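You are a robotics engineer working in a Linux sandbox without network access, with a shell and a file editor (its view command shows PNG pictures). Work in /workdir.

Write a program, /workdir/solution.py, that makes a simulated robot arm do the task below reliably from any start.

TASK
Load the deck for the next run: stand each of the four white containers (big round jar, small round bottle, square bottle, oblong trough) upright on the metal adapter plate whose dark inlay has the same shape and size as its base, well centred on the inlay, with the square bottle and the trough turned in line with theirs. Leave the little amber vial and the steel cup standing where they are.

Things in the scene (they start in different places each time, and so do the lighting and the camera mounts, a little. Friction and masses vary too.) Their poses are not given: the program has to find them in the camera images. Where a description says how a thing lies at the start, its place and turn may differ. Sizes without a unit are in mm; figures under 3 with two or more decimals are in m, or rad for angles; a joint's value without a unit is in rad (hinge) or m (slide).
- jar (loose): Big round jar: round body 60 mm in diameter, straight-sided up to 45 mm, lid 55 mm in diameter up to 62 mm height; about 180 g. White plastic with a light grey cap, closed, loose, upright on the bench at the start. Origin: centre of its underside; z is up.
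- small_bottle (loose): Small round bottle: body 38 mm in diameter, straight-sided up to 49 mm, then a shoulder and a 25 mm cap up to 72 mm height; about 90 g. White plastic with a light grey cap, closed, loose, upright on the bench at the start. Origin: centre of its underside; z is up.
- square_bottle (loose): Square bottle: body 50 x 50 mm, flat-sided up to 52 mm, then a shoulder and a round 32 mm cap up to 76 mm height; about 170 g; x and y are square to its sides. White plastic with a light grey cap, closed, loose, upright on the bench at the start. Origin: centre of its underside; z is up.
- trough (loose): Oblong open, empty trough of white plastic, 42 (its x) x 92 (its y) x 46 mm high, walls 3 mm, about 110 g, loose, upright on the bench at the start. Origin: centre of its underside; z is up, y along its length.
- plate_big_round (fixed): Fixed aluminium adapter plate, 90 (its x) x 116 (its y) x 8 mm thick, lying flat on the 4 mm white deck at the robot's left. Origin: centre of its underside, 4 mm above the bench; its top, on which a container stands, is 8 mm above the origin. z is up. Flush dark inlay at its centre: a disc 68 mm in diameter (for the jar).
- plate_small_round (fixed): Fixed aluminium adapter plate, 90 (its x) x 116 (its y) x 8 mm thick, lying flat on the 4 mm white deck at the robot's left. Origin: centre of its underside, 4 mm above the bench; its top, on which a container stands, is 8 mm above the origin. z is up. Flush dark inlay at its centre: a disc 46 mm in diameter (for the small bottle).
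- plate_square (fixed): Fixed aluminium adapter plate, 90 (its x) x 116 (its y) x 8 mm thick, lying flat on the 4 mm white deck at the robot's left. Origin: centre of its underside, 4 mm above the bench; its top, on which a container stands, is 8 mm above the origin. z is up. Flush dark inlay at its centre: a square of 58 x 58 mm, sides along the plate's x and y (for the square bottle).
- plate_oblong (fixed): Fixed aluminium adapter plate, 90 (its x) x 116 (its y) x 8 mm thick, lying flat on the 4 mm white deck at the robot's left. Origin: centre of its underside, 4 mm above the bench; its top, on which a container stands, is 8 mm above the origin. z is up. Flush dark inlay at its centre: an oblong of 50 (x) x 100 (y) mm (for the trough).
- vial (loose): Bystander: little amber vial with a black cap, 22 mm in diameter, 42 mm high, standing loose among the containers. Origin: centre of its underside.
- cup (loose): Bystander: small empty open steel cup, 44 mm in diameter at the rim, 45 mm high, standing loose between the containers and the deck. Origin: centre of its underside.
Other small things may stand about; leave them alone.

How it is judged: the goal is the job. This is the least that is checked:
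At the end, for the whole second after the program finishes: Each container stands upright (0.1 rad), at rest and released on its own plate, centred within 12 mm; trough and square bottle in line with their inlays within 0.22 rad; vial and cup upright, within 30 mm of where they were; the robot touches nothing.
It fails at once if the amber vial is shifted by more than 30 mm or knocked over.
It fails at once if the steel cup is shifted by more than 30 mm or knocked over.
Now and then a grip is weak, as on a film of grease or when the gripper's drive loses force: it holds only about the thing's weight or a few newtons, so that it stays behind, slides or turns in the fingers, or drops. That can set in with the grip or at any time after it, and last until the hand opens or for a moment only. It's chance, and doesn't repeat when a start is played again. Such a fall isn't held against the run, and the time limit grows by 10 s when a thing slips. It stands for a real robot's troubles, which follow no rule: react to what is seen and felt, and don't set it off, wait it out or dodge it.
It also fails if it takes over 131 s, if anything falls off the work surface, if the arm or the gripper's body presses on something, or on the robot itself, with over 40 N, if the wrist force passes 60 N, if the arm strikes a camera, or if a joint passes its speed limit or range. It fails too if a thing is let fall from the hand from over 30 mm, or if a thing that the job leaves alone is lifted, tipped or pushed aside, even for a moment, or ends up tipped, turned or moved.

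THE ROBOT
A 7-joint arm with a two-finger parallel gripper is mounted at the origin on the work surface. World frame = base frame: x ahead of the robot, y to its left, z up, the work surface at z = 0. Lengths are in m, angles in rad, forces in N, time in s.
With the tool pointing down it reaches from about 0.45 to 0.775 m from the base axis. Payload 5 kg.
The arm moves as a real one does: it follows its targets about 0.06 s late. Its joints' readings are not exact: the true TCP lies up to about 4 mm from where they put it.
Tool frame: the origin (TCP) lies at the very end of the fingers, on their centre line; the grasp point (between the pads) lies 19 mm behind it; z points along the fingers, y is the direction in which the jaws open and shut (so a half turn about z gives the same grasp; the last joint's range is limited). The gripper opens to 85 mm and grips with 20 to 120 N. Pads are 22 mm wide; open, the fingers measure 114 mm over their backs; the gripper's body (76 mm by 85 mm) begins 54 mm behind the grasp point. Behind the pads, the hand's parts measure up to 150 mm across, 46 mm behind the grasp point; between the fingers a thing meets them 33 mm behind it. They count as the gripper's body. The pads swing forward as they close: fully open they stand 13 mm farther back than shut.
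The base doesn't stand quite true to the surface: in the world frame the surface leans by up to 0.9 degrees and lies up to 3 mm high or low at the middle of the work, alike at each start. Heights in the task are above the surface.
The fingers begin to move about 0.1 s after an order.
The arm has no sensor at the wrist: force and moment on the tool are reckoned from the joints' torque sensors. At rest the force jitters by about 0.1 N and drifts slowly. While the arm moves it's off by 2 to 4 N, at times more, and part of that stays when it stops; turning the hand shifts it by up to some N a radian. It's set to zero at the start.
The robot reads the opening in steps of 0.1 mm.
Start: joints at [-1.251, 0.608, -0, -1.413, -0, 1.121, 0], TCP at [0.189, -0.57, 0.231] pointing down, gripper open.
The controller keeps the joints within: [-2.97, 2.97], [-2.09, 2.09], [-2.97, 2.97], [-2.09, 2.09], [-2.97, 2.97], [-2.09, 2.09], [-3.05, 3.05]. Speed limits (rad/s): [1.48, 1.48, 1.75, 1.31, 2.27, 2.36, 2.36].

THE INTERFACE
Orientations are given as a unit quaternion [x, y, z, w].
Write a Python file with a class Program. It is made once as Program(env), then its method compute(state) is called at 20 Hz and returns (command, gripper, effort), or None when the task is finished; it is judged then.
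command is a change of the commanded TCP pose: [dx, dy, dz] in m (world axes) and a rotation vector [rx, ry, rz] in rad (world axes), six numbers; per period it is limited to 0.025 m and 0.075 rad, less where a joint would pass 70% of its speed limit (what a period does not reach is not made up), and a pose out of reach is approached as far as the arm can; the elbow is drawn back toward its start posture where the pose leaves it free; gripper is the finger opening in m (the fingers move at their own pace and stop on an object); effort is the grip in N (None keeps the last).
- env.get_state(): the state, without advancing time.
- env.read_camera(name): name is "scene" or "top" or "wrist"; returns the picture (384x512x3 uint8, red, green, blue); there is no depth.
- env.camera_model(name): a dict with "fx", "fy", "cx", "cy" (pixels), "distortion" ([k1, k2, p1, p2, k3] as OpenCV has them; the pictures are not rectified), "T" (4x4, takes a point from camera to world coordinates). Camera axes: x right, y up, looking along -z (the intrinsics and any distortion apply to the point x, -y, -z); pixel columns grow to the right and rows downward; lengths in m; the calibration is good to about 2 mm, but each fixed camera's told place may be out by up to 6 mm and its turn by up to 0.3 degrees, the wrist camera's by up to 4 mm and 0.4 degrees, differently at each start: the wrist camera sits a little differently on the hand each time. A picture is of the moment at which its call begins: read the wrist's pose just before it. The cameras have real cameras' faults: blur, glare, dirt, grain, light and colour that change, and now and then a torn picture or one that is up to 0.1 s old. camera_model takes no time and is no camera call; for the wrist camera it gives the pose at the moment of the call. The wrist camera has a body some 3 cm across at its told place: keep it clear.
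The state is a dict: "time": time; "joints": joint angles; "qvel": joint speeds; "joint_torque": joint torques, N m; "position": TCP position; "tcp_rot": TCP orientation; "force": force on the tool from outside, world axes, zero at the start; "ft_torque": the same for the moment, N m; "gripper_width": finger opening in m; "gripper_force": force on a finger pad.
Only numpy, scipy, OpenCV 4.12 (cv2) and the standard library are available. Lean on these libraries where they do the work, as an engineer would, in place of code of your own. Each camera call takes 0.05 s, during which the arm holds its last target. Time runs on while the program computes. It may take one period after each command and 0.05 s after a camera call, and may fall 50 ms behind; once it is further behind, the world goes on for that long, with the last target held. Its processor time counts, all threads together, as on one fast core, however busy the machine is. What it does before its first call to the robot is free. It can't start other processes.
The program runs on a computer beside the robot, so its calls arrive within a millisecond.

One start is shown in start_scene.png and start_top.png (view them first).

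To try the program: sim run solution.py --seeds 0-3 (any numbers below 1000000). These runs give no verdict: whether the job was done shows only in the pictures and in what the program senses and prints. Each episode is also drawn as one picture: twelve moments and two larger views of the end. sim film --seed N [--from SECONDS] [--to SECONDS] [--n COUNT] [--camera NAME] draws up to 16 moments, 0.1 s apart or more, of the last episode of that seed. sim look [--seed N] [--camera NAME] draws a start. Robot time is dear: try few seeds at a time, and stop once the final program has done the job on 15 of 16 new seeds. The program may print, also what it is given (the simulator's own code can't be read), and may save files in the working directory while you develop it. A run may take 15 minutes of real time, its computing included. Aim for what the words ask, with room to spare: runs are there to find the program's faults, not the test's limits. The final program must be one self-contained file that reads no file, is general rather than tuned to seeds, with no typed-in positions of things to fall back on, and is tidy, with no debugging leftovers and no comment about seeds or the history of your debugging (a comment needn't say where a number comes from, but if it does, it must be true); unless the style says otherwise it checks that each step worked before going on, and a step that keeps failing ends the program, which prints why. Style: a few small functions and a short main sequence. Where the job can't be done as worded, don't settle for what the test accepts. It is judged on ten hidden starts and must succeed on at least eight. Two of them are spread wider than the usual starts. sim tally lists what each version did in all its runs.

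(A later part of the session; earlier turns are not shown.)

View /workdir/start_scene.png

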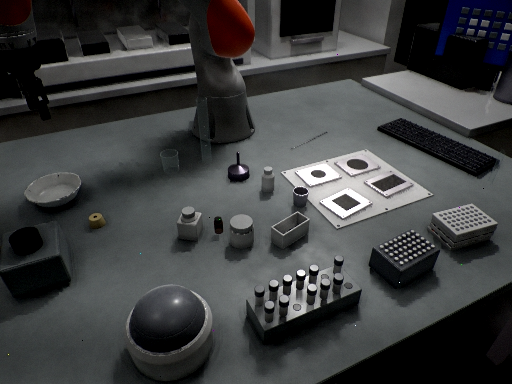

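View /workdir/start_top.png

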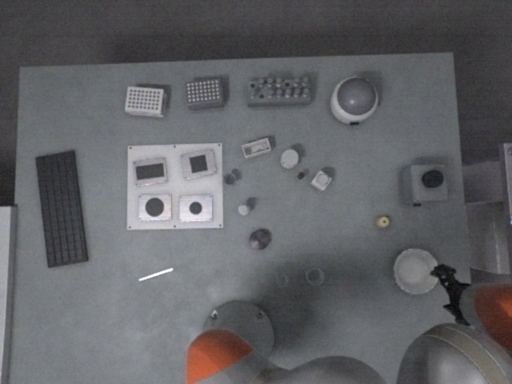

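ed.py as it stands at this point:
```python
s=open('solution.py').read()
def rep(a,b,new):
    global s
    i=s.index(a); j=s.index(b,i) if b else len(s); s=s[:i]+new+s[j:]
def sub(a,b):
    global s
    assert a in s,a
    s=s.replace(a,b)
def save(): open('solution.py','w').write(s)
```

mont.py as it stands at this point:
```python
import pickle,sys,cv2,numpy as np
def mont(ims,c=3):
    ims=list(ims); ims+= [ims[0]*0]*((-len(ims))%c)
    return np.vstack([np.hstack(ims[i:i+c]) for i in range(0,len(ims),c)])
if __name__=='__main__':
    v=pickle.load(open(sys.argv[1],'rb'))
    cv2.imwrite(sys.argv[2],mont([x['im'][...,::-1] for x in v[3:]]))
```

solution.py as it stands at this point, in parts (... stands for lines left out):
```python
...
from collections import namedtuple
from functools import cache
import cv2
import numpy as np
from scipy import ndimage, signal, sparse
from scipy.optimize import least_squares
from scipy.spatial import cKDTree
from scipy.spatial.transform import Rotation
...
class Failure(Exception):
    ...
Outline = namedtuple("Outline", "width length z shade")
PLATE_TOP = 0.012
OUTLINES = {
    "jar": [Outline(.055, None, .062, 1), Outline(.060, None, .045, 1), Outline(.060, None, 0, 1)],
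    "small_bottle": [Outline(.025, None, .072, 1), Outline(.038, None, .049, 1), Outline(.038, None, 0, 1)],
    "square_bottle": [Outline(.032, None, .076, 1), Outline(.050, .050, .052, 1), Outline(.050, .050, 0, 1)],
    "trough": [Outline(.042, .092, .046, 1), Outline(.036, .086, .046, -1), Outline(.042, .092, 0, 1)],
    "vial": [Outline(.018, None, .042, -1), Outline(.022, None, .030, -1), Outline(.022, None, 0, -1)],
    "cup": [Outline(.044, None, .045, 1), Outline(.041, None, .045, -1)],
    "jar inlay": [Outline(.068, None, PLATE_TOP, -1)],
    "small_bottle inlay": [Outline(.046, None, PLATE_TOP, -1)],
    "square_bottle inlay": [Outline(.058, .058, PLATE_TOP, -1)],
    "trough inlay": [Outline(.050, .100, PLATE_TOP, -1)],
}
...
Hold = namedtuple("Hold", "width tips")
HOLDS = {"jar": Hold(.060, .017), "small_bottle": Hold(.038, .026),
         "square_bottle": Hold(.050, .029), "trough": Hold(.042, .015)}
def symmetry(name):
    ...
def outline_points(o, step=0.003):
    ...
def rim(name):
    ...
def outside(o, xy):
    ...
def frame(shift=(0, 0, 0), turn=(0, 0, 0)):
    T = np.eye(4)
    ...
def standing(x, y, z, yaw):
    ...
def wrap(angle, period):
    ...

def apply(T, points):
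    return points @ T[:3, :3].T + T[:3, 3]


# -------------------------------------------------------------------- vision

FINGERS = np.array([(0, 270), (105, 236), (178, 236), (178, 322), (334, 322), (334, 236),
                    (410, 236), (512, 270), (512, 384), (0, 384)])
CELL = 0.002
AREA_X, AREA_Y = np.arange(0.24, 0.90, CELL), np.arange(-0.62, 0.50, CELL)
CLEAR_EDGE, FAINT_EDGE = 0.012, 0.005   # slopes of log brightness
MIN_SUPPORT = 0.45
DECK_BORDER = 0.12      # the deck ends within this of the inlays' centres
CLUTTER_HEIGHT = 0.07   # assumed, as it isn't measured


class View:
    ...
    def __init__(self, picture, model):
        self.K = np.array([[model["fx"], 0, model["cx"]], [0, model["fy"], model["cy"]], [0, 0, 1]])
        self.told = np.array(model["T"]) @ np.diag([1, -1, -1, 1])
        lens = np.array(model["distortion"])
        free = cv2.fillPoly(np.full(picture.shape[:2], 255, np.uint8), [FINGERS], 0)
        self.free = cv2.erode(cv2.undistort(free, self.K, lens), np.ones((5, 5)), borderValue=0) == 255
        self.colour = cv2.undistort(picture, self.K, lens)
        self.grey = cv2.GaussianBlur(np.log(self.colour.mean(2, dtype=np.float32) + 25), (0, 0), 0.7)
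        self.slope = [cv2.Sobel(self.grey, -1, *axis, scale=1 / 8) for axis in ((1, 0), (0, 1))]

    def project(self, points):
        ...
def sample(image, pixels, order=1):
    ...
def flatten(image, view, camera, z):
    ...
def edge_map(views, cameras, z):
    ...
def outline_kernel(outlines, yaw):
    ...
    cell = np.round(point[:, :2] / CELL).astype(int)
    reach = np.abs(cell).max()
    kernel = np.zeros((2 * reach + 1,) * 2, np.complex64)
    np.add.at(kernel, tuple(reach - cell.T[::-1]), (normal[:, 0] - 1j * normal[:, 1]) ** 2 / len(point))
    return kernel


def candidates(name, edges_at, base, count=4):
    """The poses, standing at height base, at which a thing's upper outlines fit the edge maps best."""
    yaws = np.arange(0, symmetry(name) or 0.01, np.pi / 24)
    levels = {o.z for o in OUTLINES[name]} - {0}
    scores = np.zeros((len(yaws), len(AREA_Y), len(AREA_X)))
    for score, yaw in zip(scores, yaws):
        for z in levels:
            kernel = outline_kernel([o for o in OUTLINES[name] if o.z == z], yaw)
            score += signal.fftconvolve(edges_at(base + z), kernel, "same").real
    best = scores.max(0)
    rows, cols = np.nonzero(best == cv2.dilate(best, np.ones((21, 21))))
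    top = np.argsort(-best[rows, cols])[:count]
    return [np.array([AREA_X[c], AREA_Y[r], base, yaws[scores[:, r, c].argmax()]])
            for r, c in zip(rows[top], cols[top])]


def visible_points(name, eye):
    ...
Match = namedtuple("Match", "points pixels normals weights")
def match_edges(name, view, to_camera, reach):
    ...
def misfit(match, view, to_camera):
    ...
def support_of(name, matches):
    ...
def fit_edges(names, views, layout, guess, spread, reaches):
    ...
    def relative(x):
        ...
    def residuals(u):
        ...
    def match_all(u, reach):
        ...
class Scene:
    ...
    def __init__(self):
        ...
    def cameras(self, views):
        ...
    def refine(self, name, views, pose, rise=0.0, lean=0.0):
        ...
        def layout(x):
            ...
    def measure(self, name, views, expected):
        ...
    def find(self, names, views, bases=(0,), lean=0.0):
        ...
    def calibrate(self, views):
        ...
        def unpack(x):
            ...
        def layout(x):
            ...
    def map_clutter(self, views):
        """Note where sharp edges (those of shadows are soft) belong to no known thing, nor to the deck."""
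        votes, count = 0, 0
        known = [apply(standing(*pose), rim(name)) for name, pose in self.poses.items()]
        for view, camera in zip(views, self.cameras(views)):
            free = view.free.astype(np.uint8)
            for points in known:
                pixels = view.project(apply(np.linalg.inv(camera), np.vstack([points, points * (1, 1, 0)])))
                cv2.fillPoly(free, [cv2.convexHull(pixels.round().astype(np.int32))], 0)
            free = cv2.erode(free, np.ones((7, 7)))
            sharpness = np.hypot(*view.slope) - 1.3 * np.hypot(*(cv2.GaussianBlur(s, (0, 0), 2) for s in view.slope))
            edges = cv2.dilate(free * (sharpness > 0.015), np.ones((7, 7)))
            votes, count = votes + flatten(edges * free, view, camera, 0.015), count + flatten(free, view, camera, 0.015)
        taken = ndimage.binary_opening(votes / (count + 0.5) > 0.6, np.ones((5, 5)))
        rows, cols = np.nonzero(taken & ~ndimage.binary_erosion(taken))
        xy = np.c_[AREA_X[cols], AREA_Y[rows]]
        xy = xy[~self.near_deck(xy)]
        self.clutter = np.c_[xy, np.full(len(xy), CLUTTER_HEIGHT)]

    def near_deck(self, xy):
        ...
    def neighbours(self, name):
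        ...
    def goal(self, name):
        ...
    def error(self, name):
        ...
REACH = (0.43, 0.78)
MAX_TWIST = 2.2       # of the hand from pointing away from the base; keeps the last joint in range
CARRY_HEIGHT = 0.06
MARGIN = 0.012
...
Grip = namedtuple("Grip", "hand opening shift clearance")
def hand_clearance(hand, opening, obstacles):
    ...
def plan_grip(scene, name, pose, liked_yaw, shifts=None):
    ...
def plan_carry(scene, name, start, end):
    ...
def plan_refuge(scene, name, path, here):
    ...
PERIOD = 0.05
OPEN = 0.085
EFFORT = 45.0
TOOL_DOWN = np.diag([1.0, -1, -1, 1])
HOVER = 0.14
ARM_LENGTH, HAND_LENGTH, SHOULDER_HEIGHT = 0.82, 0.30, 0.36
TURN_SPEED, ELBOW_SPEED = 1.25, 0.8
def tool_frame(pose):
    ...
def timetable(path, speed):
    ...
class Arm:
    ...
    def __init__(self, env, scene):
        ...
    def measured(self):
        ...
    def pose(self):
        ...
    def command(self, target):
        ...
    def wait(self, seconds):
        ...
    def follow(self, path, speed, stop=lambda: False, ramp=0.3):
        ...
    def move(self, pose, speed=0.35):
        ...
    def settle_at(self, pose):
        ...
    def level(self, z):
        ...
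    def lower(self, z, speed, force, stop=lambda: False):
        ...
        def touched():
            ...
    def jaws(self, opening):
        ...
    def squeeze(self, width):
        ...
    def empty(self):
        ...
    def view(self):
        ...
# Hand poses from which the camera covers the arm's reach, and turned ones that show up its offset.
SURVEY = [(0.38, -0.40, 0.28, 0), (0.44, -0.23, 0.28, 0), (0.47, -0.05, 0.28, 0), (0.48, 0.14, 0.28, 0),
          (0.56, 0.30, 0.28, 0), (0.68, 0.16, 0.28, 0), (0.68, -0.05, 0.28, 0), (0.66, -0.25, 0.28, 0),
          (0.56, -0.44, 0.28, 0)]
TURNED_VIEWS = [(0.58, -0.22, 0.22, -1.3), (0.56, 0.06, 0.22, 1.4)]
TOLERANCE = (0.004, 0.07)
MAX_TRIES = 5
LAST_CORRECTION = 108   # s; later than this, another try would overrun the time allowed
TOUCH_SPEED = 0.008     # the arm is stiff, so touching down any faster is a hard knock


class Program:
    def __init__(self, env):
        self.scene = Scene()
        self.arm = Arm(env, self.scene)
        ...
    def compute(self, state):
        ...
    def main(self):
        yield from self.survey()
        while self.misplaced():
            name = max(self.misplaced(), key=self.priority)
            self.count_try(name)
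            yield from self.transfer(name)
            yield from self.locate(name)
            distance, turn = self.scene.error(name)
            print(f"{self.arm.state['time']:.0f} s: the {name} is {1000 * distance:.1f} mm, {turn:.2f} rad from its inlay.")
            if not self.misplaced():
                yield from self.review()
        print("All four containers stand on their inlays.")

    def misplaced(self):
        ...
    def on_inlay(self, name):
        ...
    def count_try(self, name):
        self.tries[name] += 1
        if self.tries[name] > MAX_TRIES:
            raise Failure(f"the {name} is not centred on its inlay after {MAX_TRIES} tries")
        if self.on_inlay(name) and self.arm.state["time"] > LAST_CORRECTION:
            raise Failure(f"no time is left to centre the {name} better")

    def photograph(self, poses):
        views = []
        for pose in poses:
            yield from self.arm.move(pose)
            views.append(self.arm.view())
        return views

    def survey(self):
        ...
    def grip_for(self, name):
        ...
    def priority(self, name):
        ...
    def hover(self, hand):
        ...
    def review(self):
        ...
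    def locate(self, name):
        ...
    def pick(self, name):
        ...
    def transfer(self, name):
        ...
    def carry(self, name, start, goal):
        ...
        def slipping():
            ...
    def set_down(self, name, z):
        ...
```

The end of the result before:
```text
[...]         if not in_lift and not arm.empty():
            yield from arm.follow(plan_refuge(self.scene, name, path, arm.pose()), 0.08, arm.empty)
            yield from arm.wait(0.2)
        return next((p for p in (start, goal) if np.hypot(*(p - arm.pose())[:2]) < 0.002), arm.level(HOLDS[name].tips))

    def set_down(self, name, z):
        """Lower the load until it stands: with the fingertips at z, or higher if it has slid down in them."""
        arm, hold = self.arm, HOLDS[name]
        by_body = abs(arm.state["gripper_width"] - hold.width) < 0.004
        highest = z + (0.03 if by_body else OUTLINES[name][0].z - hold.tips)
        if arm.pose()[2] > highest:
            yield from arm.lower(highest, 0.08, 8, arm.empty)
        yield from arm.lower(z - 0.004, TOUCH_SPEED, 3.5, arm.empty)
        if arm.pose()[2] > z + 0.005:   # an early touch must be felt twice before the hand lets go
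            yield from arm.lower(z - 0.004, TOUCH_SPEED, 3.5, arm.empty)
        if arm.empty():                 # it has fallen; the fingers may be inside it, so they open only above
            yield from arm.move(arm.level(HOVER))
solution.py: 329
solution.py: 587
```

```bash
cd /workdir; python3 - <<'E'
from ed import *
sub('''        self.colour = cv2.undistort(picture, self.K, lens)
        self.grey = cv2.GaussianBlur(np.log(self.colour.mean(2, dtype=np.float32) + 25), (0, 0), 0.7)
''','''        brightness = cv2.undistort(picture, self.K, lens).mean(2, dtype=np.float32)
        self.grey = cv2.GaussianBlur(np.log(brightness + 25), (0, 0), 0.7)
''')
sub("base, count=4)","base, count=6)")
sub("            votes, count = votes + flatten(edges * free, view, camera, 0.015), count + flatten(free, view, camera, 0.015)\n",
"            votes += flatten(edges * free, view, camera, 0.015)\n            count += flatten(free, view, camera, 0.015)\n")
rep("            distance, turn = self.scene.error(name)","            if not self.misplaced","            self.report(name)\n")
sub("    def photograph(",'''    def report(self, name):
        distance, turn = self.scene.error(name)
        print(f"{self.arm.state['time']:.0f} s: the {name} is {1000 * distance:.1f} mm, {turn:.2f} rad from its inlay.")

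    def photograph(''')
sub("FINGERS = np.array(","# The part of the wrist picture that the hand may hide.\nFINGERS = np.array(")
sub("CELL = 0.002\n","CELL = 0.002            # of the grid over the area that is searched\n")
sub("would overrun the time allowed","might overrun the time allowed")
sub("so touching down any faster is a hard knock","so the force builds up fast on touching down")
save()
E
awk 'length>120{print FILENAME": "FNR}' solution.py; sed -n 315,415p solution.py; sim run solution.py --seeds 1000-1007
```

```text
        self.mount, self.bench, poses = unpack(x)
        self.poses = dict(zip(names, poses))

    def map_clutter(self, views):
        """Note where sharp edges (those of shadows are soft) belong to no known thing, nor to the deck."""
        votes, count = 0, 0
        known = [apply(standing(*pose), rim(name)) for name, pose in self.poses.items()]
        for view, camera in zip(views, self.cameras(views)):
            free = view.free.astype(np.uint8)
            for points in known:
                pixels = view.project(apply(np.linalg.inv(camera), np.vstack([points, points * (1, 1, 0)])))
                cv2.fillPoly(free, [cv2.convexHull(pixels.round().astype(np.int32))], 0)
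            free = cv2.erode(free, np.ones((7, 7)))
            sharpness = np.hypot(*view.slope) - 1.3 * np.hypot(*(cv2.GaussianBlur(s, (0, 0), 2) for s in view.slope))
            edges = cv2.dilate(free * (sharpness > 0.015), np.ones((7, 7)))
            votes += flatten(edges * free, view, camera, 0.015)
            count += flatten(free, view, camera, 0.015)
        taken = ndimage.binary_opening(votes / (count + 0.5) > 0.6, np.ones((5, 5)))
        rows, cols = np.nonzero(taken & ~ndimage.binary_erosion(taken))
        xy = np.c_[AREA_X[cols], AREA_Y[rows]]
        xy = xy[~self.near_deck(xy)]
        self.clutter = np.c_[xy, np.full(len(xy), CLUTTER_HEIGHT)]

    def near_deck(self, xy):
        inlays = np.array([self.goal(name)[:2] for name in HOLDS])
        return ((xy > inlays.min(0) - DECK_BORDER) & (xy < inlays.max(0) + DECK_BORDER)).all(1)

    def neighbours(self, name):
        """Outline points of all the known things that stand about, bar this one."""
        return np.vstack([apply(standing(*pose), rim(other)) for other, pose in self.poses.items()
                          if other != name and not other.endswith("inlay")])

    def goal(self, name):
        return self.poses[name + " inlay"] + (0, 0, PLATE_TOP, 0)

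    def error(self, name):
        """How far a container is from its goal: distance and turn."""
        off = self.poses[name] - self.goal(name)
        return np.hypot(*off[:2]), abs(wrap(off[3], symmetry(name)))


# ------------------------------------------------------------------ planning

REACH = (0.43, 0.78)
MAX_TWIST = 2.2       # of the hand from pointing away from the base; keeps the last joint in range
CARRY_HEIGHT = 0.06
MARGIN = 0.012

# shift is how far the container's centre lies from the fingers along the tool's x.
Grip = namedtuple("Grip", "hand opening shift clearance")


def hand_clearance(hand, opening, obstacles):
    """Least distance from the open hand to the obstacles as it comes straight down."""
    local = apply(np.linalg.inv(standing(*hand)), obstacles)
    parts = ((0.014, opening / 2 + 0.015, 0), (0.020, opening / 2 + 0.033, 0.030), (0.043, 0.075, 0.062))
    return min(np.maximum(outside(Outline(2 * x, 2 * y, 0, 0), local), z - local[:, 2]).min(initial=1)
               for x, y, z in parts)


def plan_grip(scene, name, pose, liked_yaw, shifts=None):
    """The roomiest way to have the hand round a container at this pose, turned as liked if there is a choice."""
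    things, clutter = (p[np.hypot(*(p[:, :2] - pose[:2]).T) < 0.14] for p in (scene.neighbours(name), scene.clutter))
    shifts = shifts or ((0, -0.01, 0.01, -0.02, 0.02) if name == "trough" else (0,))
    radial = np.arctan2(pose[1], pose[0])
    yaws = pose[3] + np.pi / 2 + np.arange(-3 * np.pi, 3 * np.pi, symmetry(name) or np.pi / 18)
    options = []
    for yaw in yaws[np.abs(yaws - radial) < MAX_TWIST]:
        for shift in shifts:
            hand = np.r_[pose[:3] + (-shift * np.cos(yaw), -shift * np.sin(yaw), HOLDS[name].tips), yaw]
            for gap in (0.010, 0.005):
                opening = HOLDS[name].width + 2 * gap
                room, leeway = (hand_clearance(hand, opening, points) for points in (things, clutter))
                merit = (min(room, 0.006) + min(room, 0.015) + 0.1 * min(room, 0.04) + 0.5 * min(leeway, 0.02)
                         + 1.2 * gap - 0.4 * abs(shift) - 0.002 * abs(yaw - liked_yaw))
                options.append((merit, Grip(hand, opening, shift, room)))
    return max(options, key=lambda option: option[0])[1]


def plan_carry(scene, name, start, end):
    """A level path for the loaded hand that goes round things, and over them only where it must."""
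    obstacles = np.vstack([scene.neighbours(name), scene.clutter])
    step, radius = 0.01, np.hypot(*rim(name)[:, :2].T).max()
    cells = np.stack(np.meshgrid(np.arange(0.2, 0.8, step), np.arange(-0.65, 0.5, step)), -1).reshape(-1, 2)
    cells = cells[np.abs(np.hypot(*cells.T) - np.mean(REACH)) < np.ptp(REACH) / 2]
    grid = cKDTree(cells)
    room = cKDTree(obstacles[:, :2]).query(cells)[0] - radius
    cost = 1 + (np.maximum(0.06 - room, 0) / 0.015) ** 2
    i, j = grid.query_pairs(2.3 * step, output_type="ndarray").T
    graph = sparse.csr_array((np.hypot(*(cells[i] - cells[j]).T) * (cost[i] + cost[j]), (i, j)), (len(cells),) * 2)
    first, last = grid.query([start[:2], end[:2]])[1]
    towards = sparse.csgraph.dijkstra(graph, directed=False, indices=last, return_predecessors=True)[1]
    route = [first]
    while route[-1] != last:
        route.append(towards[route[-1]])
    xy = np.vstack([start[:2], cells[route[1:-1]], end[:2]])
    xy = np.vstack([start[:2], ndimage.gaussian_filter1d(xy, 1.2, axis=0, mode="nearest")[1:-1], end[:2]])
    away = cKDTree(xy).query(obstacles[:, :2])[0] - MARGIN
    tips = HOLDS[name].tips
    needed = obstacles[:, 2] + MARGIN + np.select([away < radius, away < 0.075], [tips, 0], -np.inf)
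    height = max(CARRY_HEIGHT + tips, needed.max())
seed 1000: ran (83.5 s, 2.6 s of it while the program computed)
  peaks (forces smoothed over 0.04 s; joint_speed as a share of its limit): {'wrist_N': 28.22, 'joint_speed': 0.59}
  printed:
    32 s: the small_bottle is 0.7 mm, 0.00 rad from its inlay.
    44 s: the square_bottle is 0.5 mm, 0.02 rad from its inlay.
    59 s: the jar is 0.7 mm, 0.00 rad from its inlay.
    64 s: the grip on the trough gave way.
    66 s: the trough is 500.5 mm, 0.61 rad from its inlay.
    80 s: the trough is 0.9 mm, 0.00 rad from its inlay.
    All four containers stand on their inlays.
seed 1001: ran (96.1 s, 2.95 s of it while the program computed)
  peaks (forces smoothed over 0.04 s; joint_speed as a share of its limit): {'wrist_N': 27.91, 'joint_speed': 0.59}
  printed:
    35 s: the small_bottle is 0.9 mm, 0.00 rad from its inlay.
    41 s: the grip on the square_bottle gave way.
    43 s: the square_bottle is 447.3 mm, 0.76 rad from its inlay.
    59 s: the square_bottle is 0.6 mm, 0.01 rad from its inlay.
    73 s: the jar is 1.2 mm, 0.00 rad from its inlay.
    78 s: the grip on the trough gave way.
    80 s: the trough is 237.0 mm, 0.49 rad from its inlay.
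    93 s: the trough is 0.7 mm, 0.01 rad from its inlay.
    All four containers stand on their inlays.
seed 1002: ran (92.71 s, 3.11 s of it while the program computed)
  peaks (forces smoothed over 0.04 s; joint_speed as a share of its limit): {'wrist_N': 20.33, 'joint_speed': 0.59}
  printed:
    36 s: the jar is 0.4 mm, 0.00 rad from its inlay.
    50 s: the small_bottle is 0.7 mm, 0.00 rad from its inlay.
    56 s: the grip on the trough gave way.
    58 s: the trough is 455.7 mm, 0.61 rad from its inlay.
    62 s: the grip on the trough gave way.
    64 s: the trough is 456.7 mm, 0.61 rad from its inlay.
    78 s: the trough is 0.9 mm, 0.00 rad from its inlay.
    90 s: the square_bottle is 1.3 mm, 0.01 rad from its inlay.
    All four containers stand on their inlays.
seed 1003: ran (94.14 s, 3.29 s of it while the program computed)
  peaks (forces smoothed over 0.04 s; joint_speed as a share of its limit): {'wrist_N': 24.17, 'joint_speed': 0.59}
  printed:
    32 s: the square_bottle is 0.9 mm, 0.00 rad from its inlay.
    49 s: the jar is 0.8 mm, 0.00 rad from its inlay.
    56 s: the grip on the small_bottle gave way.
    63 s: the small_bottle is 198.4 mm, 0.00 rad from its inlay.
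    76 s: the small_bottle is 0.4 mm, 0.00 rad from its inlay.
    91 s: the trough is 0.3 mm, 0.01 rad from its inlay.
    All four containers stand on their inlays.
seed 1004: ran (80.13 s, 2.43 s of it while the program computed)
  peaks (forces smoothed over 0.04 s; joint_speed as a share of its limit): {'wrist_N': 27.84, 'joint_speed': 0.59}
  printed:
    36 s: the trough is 1.0 mm, 0.01 rad from its inlay.
    49 s: the square_bottle is 0.3 mm, 0.01 rad from its inlay.
    64 s: the small_bottle is 1.0 mm, 0.00 rad from its inlay.
    78 s: the jar is 1.2 mm, 0.00 rad from its inlay.
    All four containers stand on their inlays.
seed 1005: ran (86.23 s, 2.73 s of it while the program computed)
  peaks (forces smoothed over 0.04 s; joint_speed as a share of its limit): {'wrist_N': 26.8, 'joint_speed': 0.59}
  printed:
    23 s: the grip on the square_bottle gave way.
    25 s: the square_bottle is 443.7 mm, 0.15 rad from its inlay.
    37 s: the square_bottle is 1.0 mm, 0.01 rad from its inlay.
    52 s: the jar is 1.1 mm, 0.00 rad from its inlay.
    69 s: the trough is 0.9 mm, 0.01 rad from its inlay.
    83 s: the small_bottle is 0.7 mm, 0.00 rad from its inlay.
    All four containers stand on their inlays.
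seed 1006: ran (78.61 s, 2.86 s of it while the program computed)
  peaks (forces smoothed over 0.04 s; joint_speed as a share of its limit): {'wrist_N': 20.26, 'joint_speed': 0.59}
  printed:
    34 s: the jar is 0.8 mm, 0.00 rad from its inlay.
    49 s: the trough is 1.6 mm, 0.01 rad from its inlay.
    61 s: the square_bottle is 1.2 mm, 0.01 rad from its inlay.
    76 s: the small_bottle is 0.8 mm, 0.00 rad from its inlay.
    All four containers stand on their inlays.
seed 1007: ran (82.26 s, 2.91 s of it while the program computed)
  peaks (forces smoothed over 0.04 s; joint_speed as a share of its limit): {'wrist_N': 24.07, 'joint_speed': 0.59}
  printed:
    32 s: the square_bottle is 1.0 mm, 0.00 rad from its inlay.
    49 s: the trough is 0.5 mm, 0.00 rad from its inlay.
    64 s: the small_bottle is 1.4 mm, 0.00 rad from its inlay.
    80 s: the jar is 1.0 mm, 0.00 rad from its inlay.
    All four containers stand on their inlays.
seed 1000 drawn, picture: /workdir/pics/film_44_1000.png
seed 1001 drawn, picture: /workdir/pics/film_44_1001.png
seed 1002 drawn, picture: /workdir/pics/film_44_1002.png
seed 1003 drawn, picture: /workdir/pics/film_44_1003.png
seed 1004 drawn, picture: /workdir/pics/film_44_1004.png
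seed 1005 drawn, picture: /workdir/pics/film_44_1005.png
seed 1006 drawn, picture: /workdir/pics/film_44_1006.png
seed 1007 drawn, picture: /workdir/pics/film_44_1007.png
8 run
```

```bash
cd /workdir; sim run solution.py --seeds 1008-1015; sim tally; python3 -c "
import cv2,glob
from mont import mont
fs=sorted(glob.glob('pics/film_*_10[01][0-9].png'),key=lambda f:f[-8:]); print(len(fs))
im=[cv2.imread(f) for f in fs]
cv2.imwrite('m.png',mont([cv2.resize(i[675:,:600],(480,360),interpolation=cv2.INTER_AREA) for i in im],4))
import numpy as np
c=lambda a:cv2.resize(a[70:170,80:260],(450,250),interpolation=cv2.INTER_CUBIC)
cv2.imwrite('m1.png',mont([np.vstack([c(i[:225,:300]),c(i[450:675,900:])]) for i in im],4))"
```

View /workdir/m.png

View /workdir/m1.png

```text
seed 1008: ran (83.14 s, 2.09 s of it while the program computed)
  peaks (forces smoothed over 0.04 s; joint_speed as a share of its limit): {'wrist_N': 28.97, 'joint_speed': 0.59}
  printed:
    33 s: the jar is 0.3 mm, 0.00 rad from its inlay.
    47 s: the small_bottle is 1.0 mm, 0.00 rad from its inlay.
    63 s: the square_bottle is 1.2 mm, 0.01 rad from its inlay.
    79 s: the trough is 0.6 mm, 0.01 rad from its inlay.
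    All four containers stand on their inlays.
seed 1009: ran (97.89 s, 1.89 s of it while the program computed)
  peaks (forces smoothed over 0.04 s; joint_speed as a share of its limit): {'wrist_N': 26.61, 'joint_speed': 0.59}
  printed:
    24 s: the grip on the jar gave way.
    30 s: the jar is 430.9 mm, 0.00 rad from its inlay.
    45 s: the jar is 0.5 mm, 0.00 rad from its inlay.
    50 s: the grip on the square_bottle gave way.
    52 s: the square_bottle is 342.9 mm, 0.32 rad from its inlay.
    65 s: the square_bottle is 0.6 mm, 0.03 rad from its inlay.
    80 s: the trough is 0.5 mm, 0.00 rad from its inlay.
    95 s: the small_bottle is 0.8 mm, 0.00 rad from its inlay.
    All four containers stand on their inlays.
seed 1010: ran (80.76 s, 2.26 s of it while the program computed)
  peaks (forces smoothed over 0.04 s; joint_speed as a share of its limit): {'wrist_N': 24.1, 'joint_speed': 0.59}
  printed:
    36 s: the trough is 0.8 mm, 0.00 rad from its inlay.
    50 s: the square_bottle is 0.9 mm, 0.01 rad from its inlay.
    63 s: the jar is 1.1 mm, 0.00 rad from its inlay.
    78 s: the small_bottle is 1.8 mm, 0.00 rad from its inlay.
    All four containers stand on their inlays.
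seed 1011: ran (81.03 s, 2.08 s of it while the program computed)
  peaks (forces smoothed over 0.04 s; joint_speed as a share of its limit): {'wrist_N': 23.3, 'joint_speed': 0.59}
  printed:
    34 s: the jar is 0.8 mm, 0.00 rad from its inlay.
    49 s: the trough is 1.0 mm, 0.01 rad from its inlay.
    63 s: the small_bottle is 1.5 mm, 0.00 rad from its inlay.
    78 s: the square_bottle is 0.3 mm, 0.00 rad from its inlay.
    All four containers stand on their inlays.
seed 1012: ran (78.93 s, 2.62 s of it while the program computed)
  peaks (forces smoothed over 0.04 s; joint_speed as a share of its limit): {'wrist_N': 17.89, 'joint_speed': 0.59}
  printed:
    33 s: the trough is 0.1 mm, 0.01 rad from its inlay.
    48 s: the small_bottle is 0.8 mm, 0.00 rad from its inlay.
    61 s: the square_bottle is 1.3 mm, 0.01 rad from its inlay.
    76 s: the jar is 1.5 mm, 0.00 rad from its inlay.
    All four containers stand on their inlays.
seed 1013: ran (87.33 s, 2.42 s of it while the program computed)
  peaks (forces smoothed over 0.04 s; joint_speed as a share of its limit): {'wrist_N': 17.6, 'joint_speed': 0.6}
  printed:
    23 s: the grip on the jar gave way.
    25 s: the jar is 630.3 mm, 0.00 rad from its inlay.
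    40 s: the jar is 0.9 mm, 0.00 rad from its inlay.
    58 s: the small_bottle is 0.4 mm, 0.00 rad from its inlay.
    72 s: the trough is 0.7 mm, 0.00 rad from its inlay.
    85 s: the square_bottle is 0.7 mm, 0.01 rad from its inlay.
    All four containers stand on their inlays.
seed 1014: ran (92.73 s, 2.58 s of it while the program computed)
  peaks (forces smoothed over 0.04 s; joint_speed as a share of its limit): {'wrist_N': 25.68, 'joint_speed': 0.59}
  printed:
    22 s: the grip on the small_bottle gave way.
    26 s: the small_bottle is 344.1 mm, 0.00 rad from its inlay.
    30 s: the grip on the small_bottle gave way.
    32 s: the small_bottle is 345.0 mm, 0.00 rad from its inlay.
    44 s: the small_bottle is 1.4 mm, 0.00 rad from its inlay.
    60 s: the jar is 1.2 mm, 0.00 rad from its inlay.
    76 s: the trough is 1.1 mm, 0.00 rad from its inlay.
    89 s: the square_bottle is 0.6 mm, 0.01 rad from its inlay.
    All four containers stand on their inlays.
seed 1015: ran (78.55 s, 2.6 s of it while the program computed)
  peaks (forces smoothed over 0.04 s; joint_speed as a share of its limit): {'wrist_N': 23.2, 'joint_speed': 0.59}
  printed:
    32 s: the square_bottle is 2.0 mm, 0.00 rad from its inlay.
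    47 s: the jar is 0.9 mm, 0.00 rad from its inlay.
    60 s: the small_bottle is 1.2 mm, 0.00 rad from its inlay.
    75 s: the trough is 1.0 mm, 0.01 rad from its inlay.
    All four containers stand on their inlays.
seed 1008 drawn, picture: /workdir/pics/film_52_1008.png
seed 1009 drawn, picture: /workdir/pics/film_52_1009.png
seed 1010 drawn, picture: /workdir/pics/film_52_1010.png
seed 1011 drawn, picture: /workdir/pics/film_52_1011.png
seed 1012 drawn, picture: /workdir/pics/film_52_1012.png
seed 1013 drawn, picture: /workdir/pics/film_52_1013.png
seed 1014 drawn, picture: /workdir/pics/film_52_1014.png
seed 1015 drawn, picture: /workdir/pics/film_52_1015.png
8 run
version 1, probe.py: 1 runs, on seeds 0; peak wrist force 0 N, highest fall 0 mm, largest shift of a thing to be left alone 0 mm
version 2, survey.py: 4 runs, on seeds 0-3; peak wrist force 3 N, highest fall 0 mm, largest shift of a thing to be left alone 0 mm
version 3, run.py: 2 runs, on seeds 0-1; peak wrist force 3 N, highest fall 0 mm, largest shift of a thing to be left alone 0 mm
version 4, run.py: 2 runs, on seeds 0-1; peak wrist force 54 N, highest fall 0 mm, largest shift of a thing to be left alone 0 mm
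version 5, run.py: 6 runs, on seeds 2-7; peak wrist force 31 N, highest fall 0 mm, largest shift of a thing to be left alone 0 mm
version 6, run.py: 8 runs, on seeds 6,8-14; peak wrist force 28 N, highest fall 0 mm, largest shift of a thing to be left alone 0 mm
version 7, run.py: 8 runs, on seeds 7,15-21; peak wrist force 30 N, highest fall 0 mm, largest shift of a thing to be left alone 0 mm
version 8, drop.py: 2 runs, on seeds 16,21; peak wrist force 22 N, highest fall 29 mm, largest shift of a thing to be left alone 0 mm
version 9, drop.py: 3 runs, on seeds 16,18,21; peak wrist force 15 N, highest fall 41 mm, largest shift of a thing to be left alone 0 mm
version 10, solution.py as it stands: 16 runs, on seeds 1000-1015; peak wrist force 29 N, highest fall 0 mm, largest shift of a thing to be left alone 0 mm
16
```

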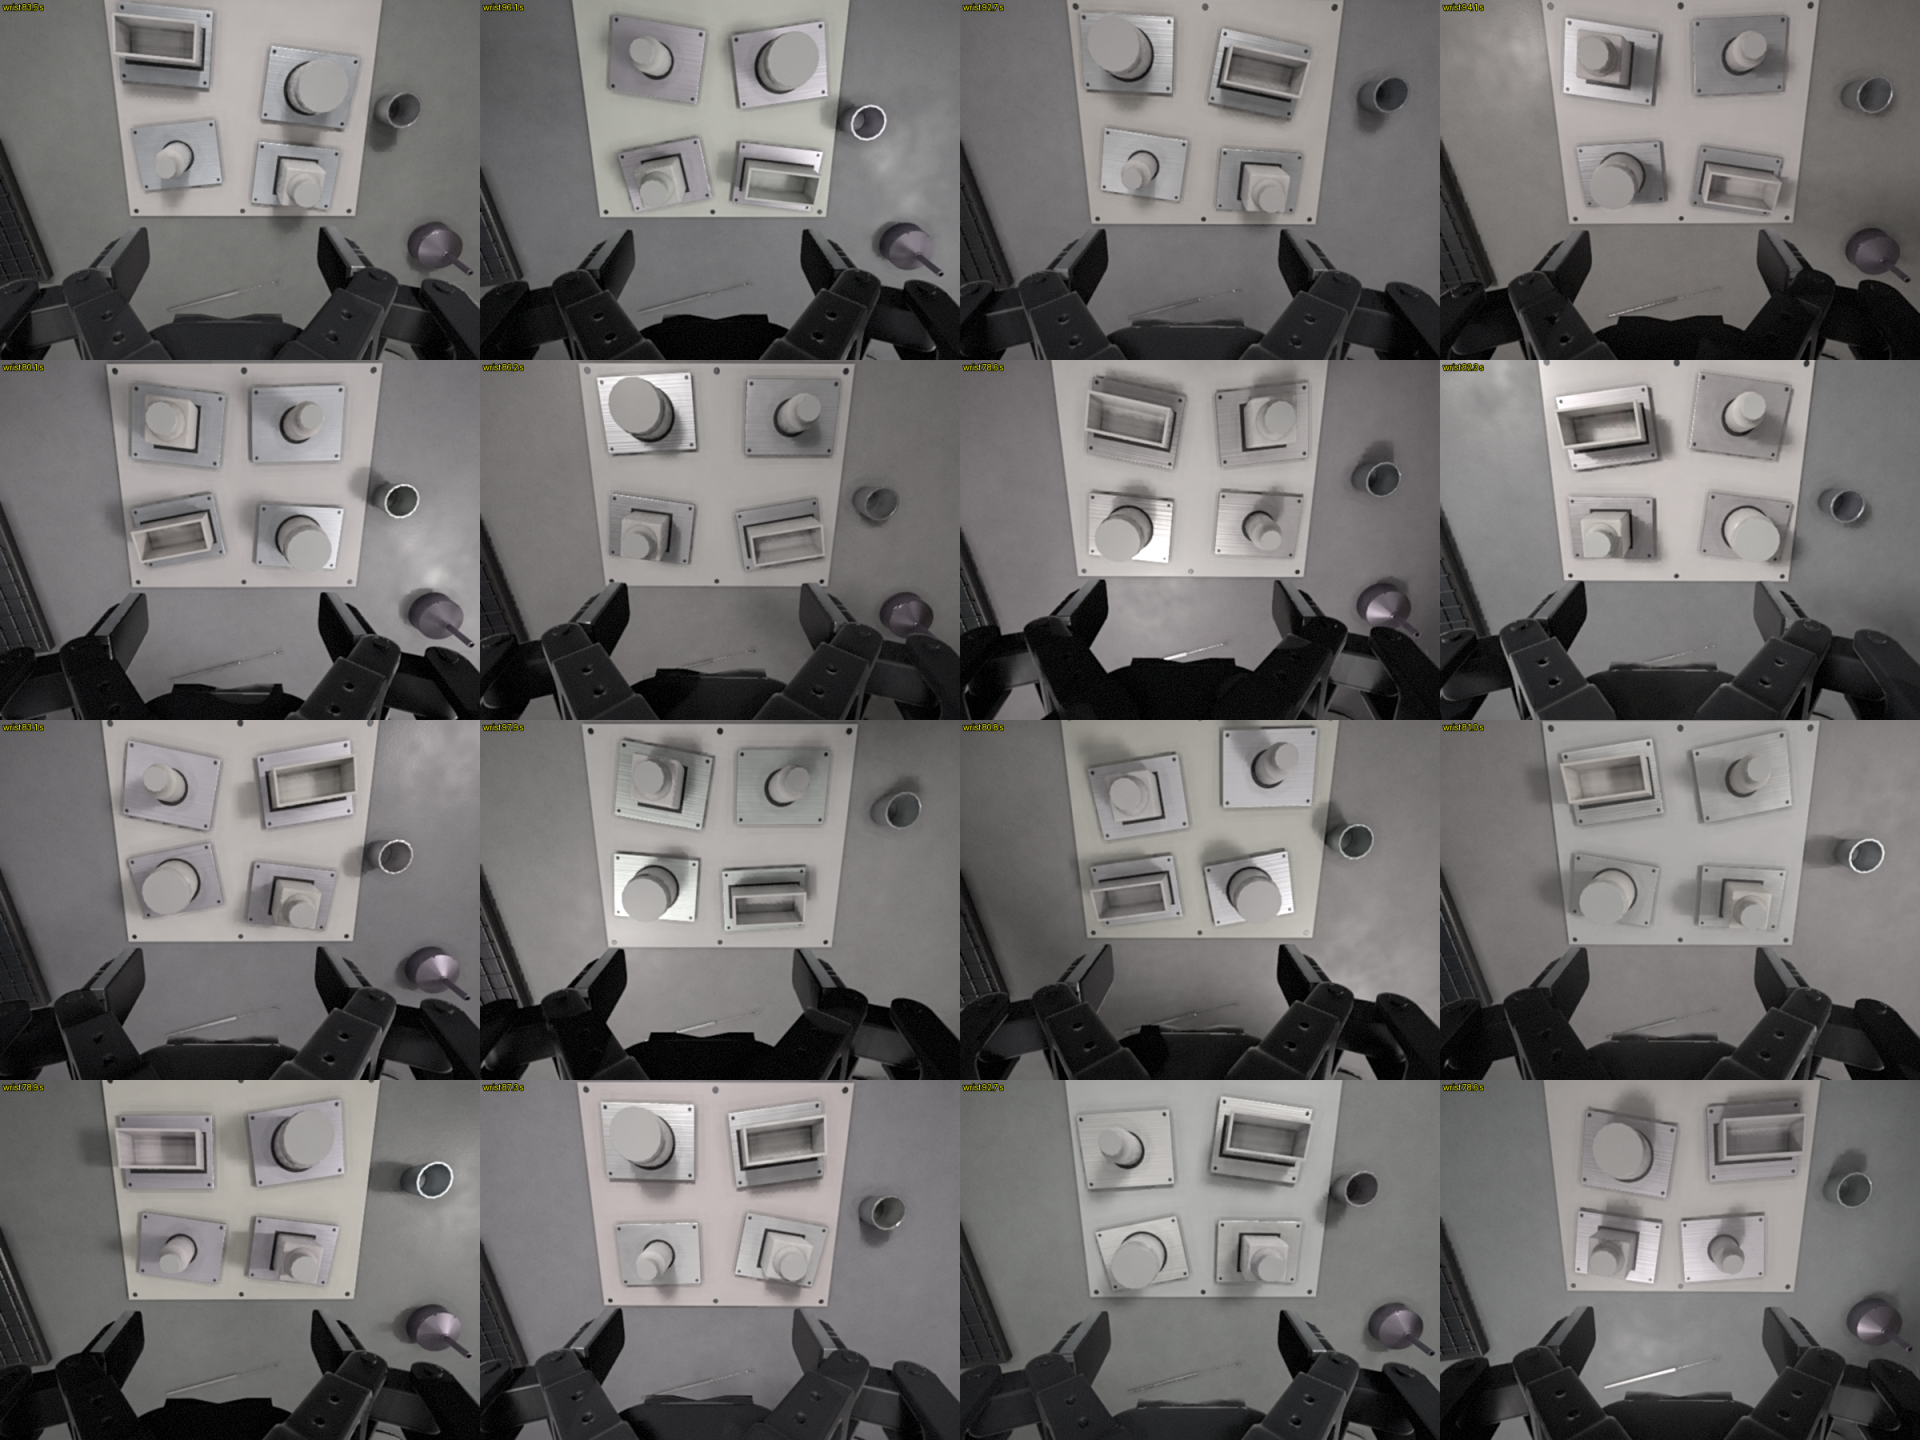

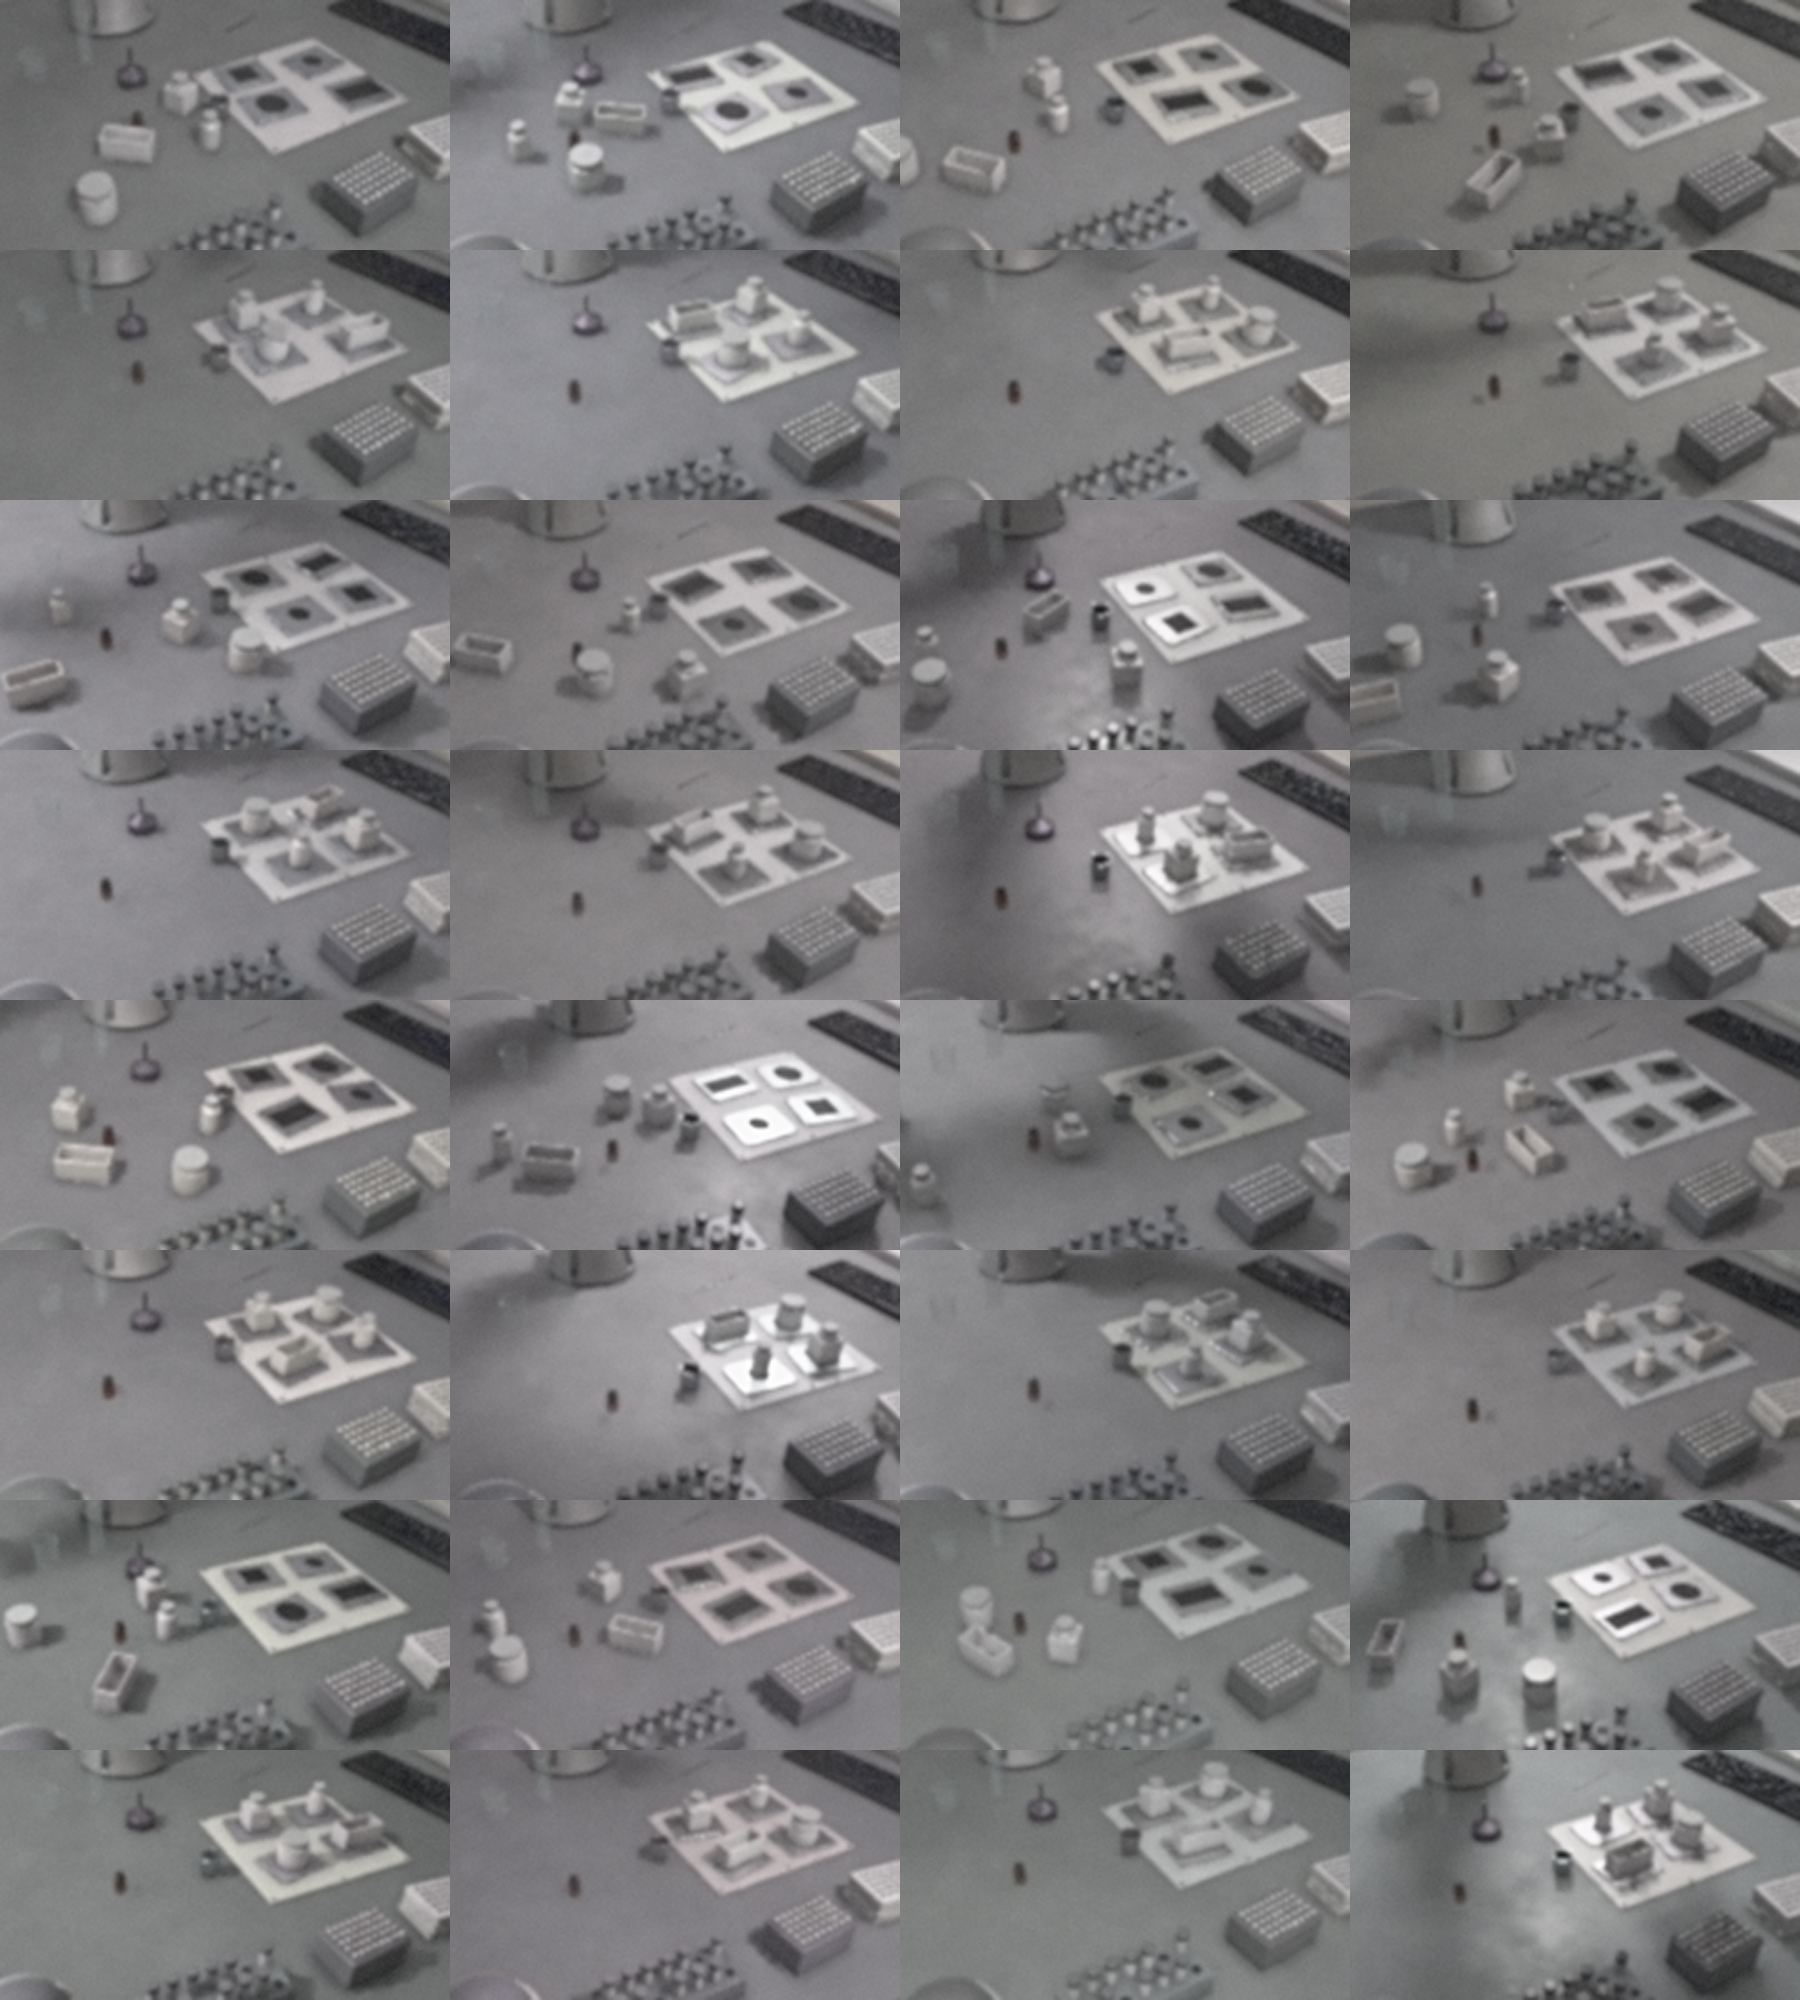

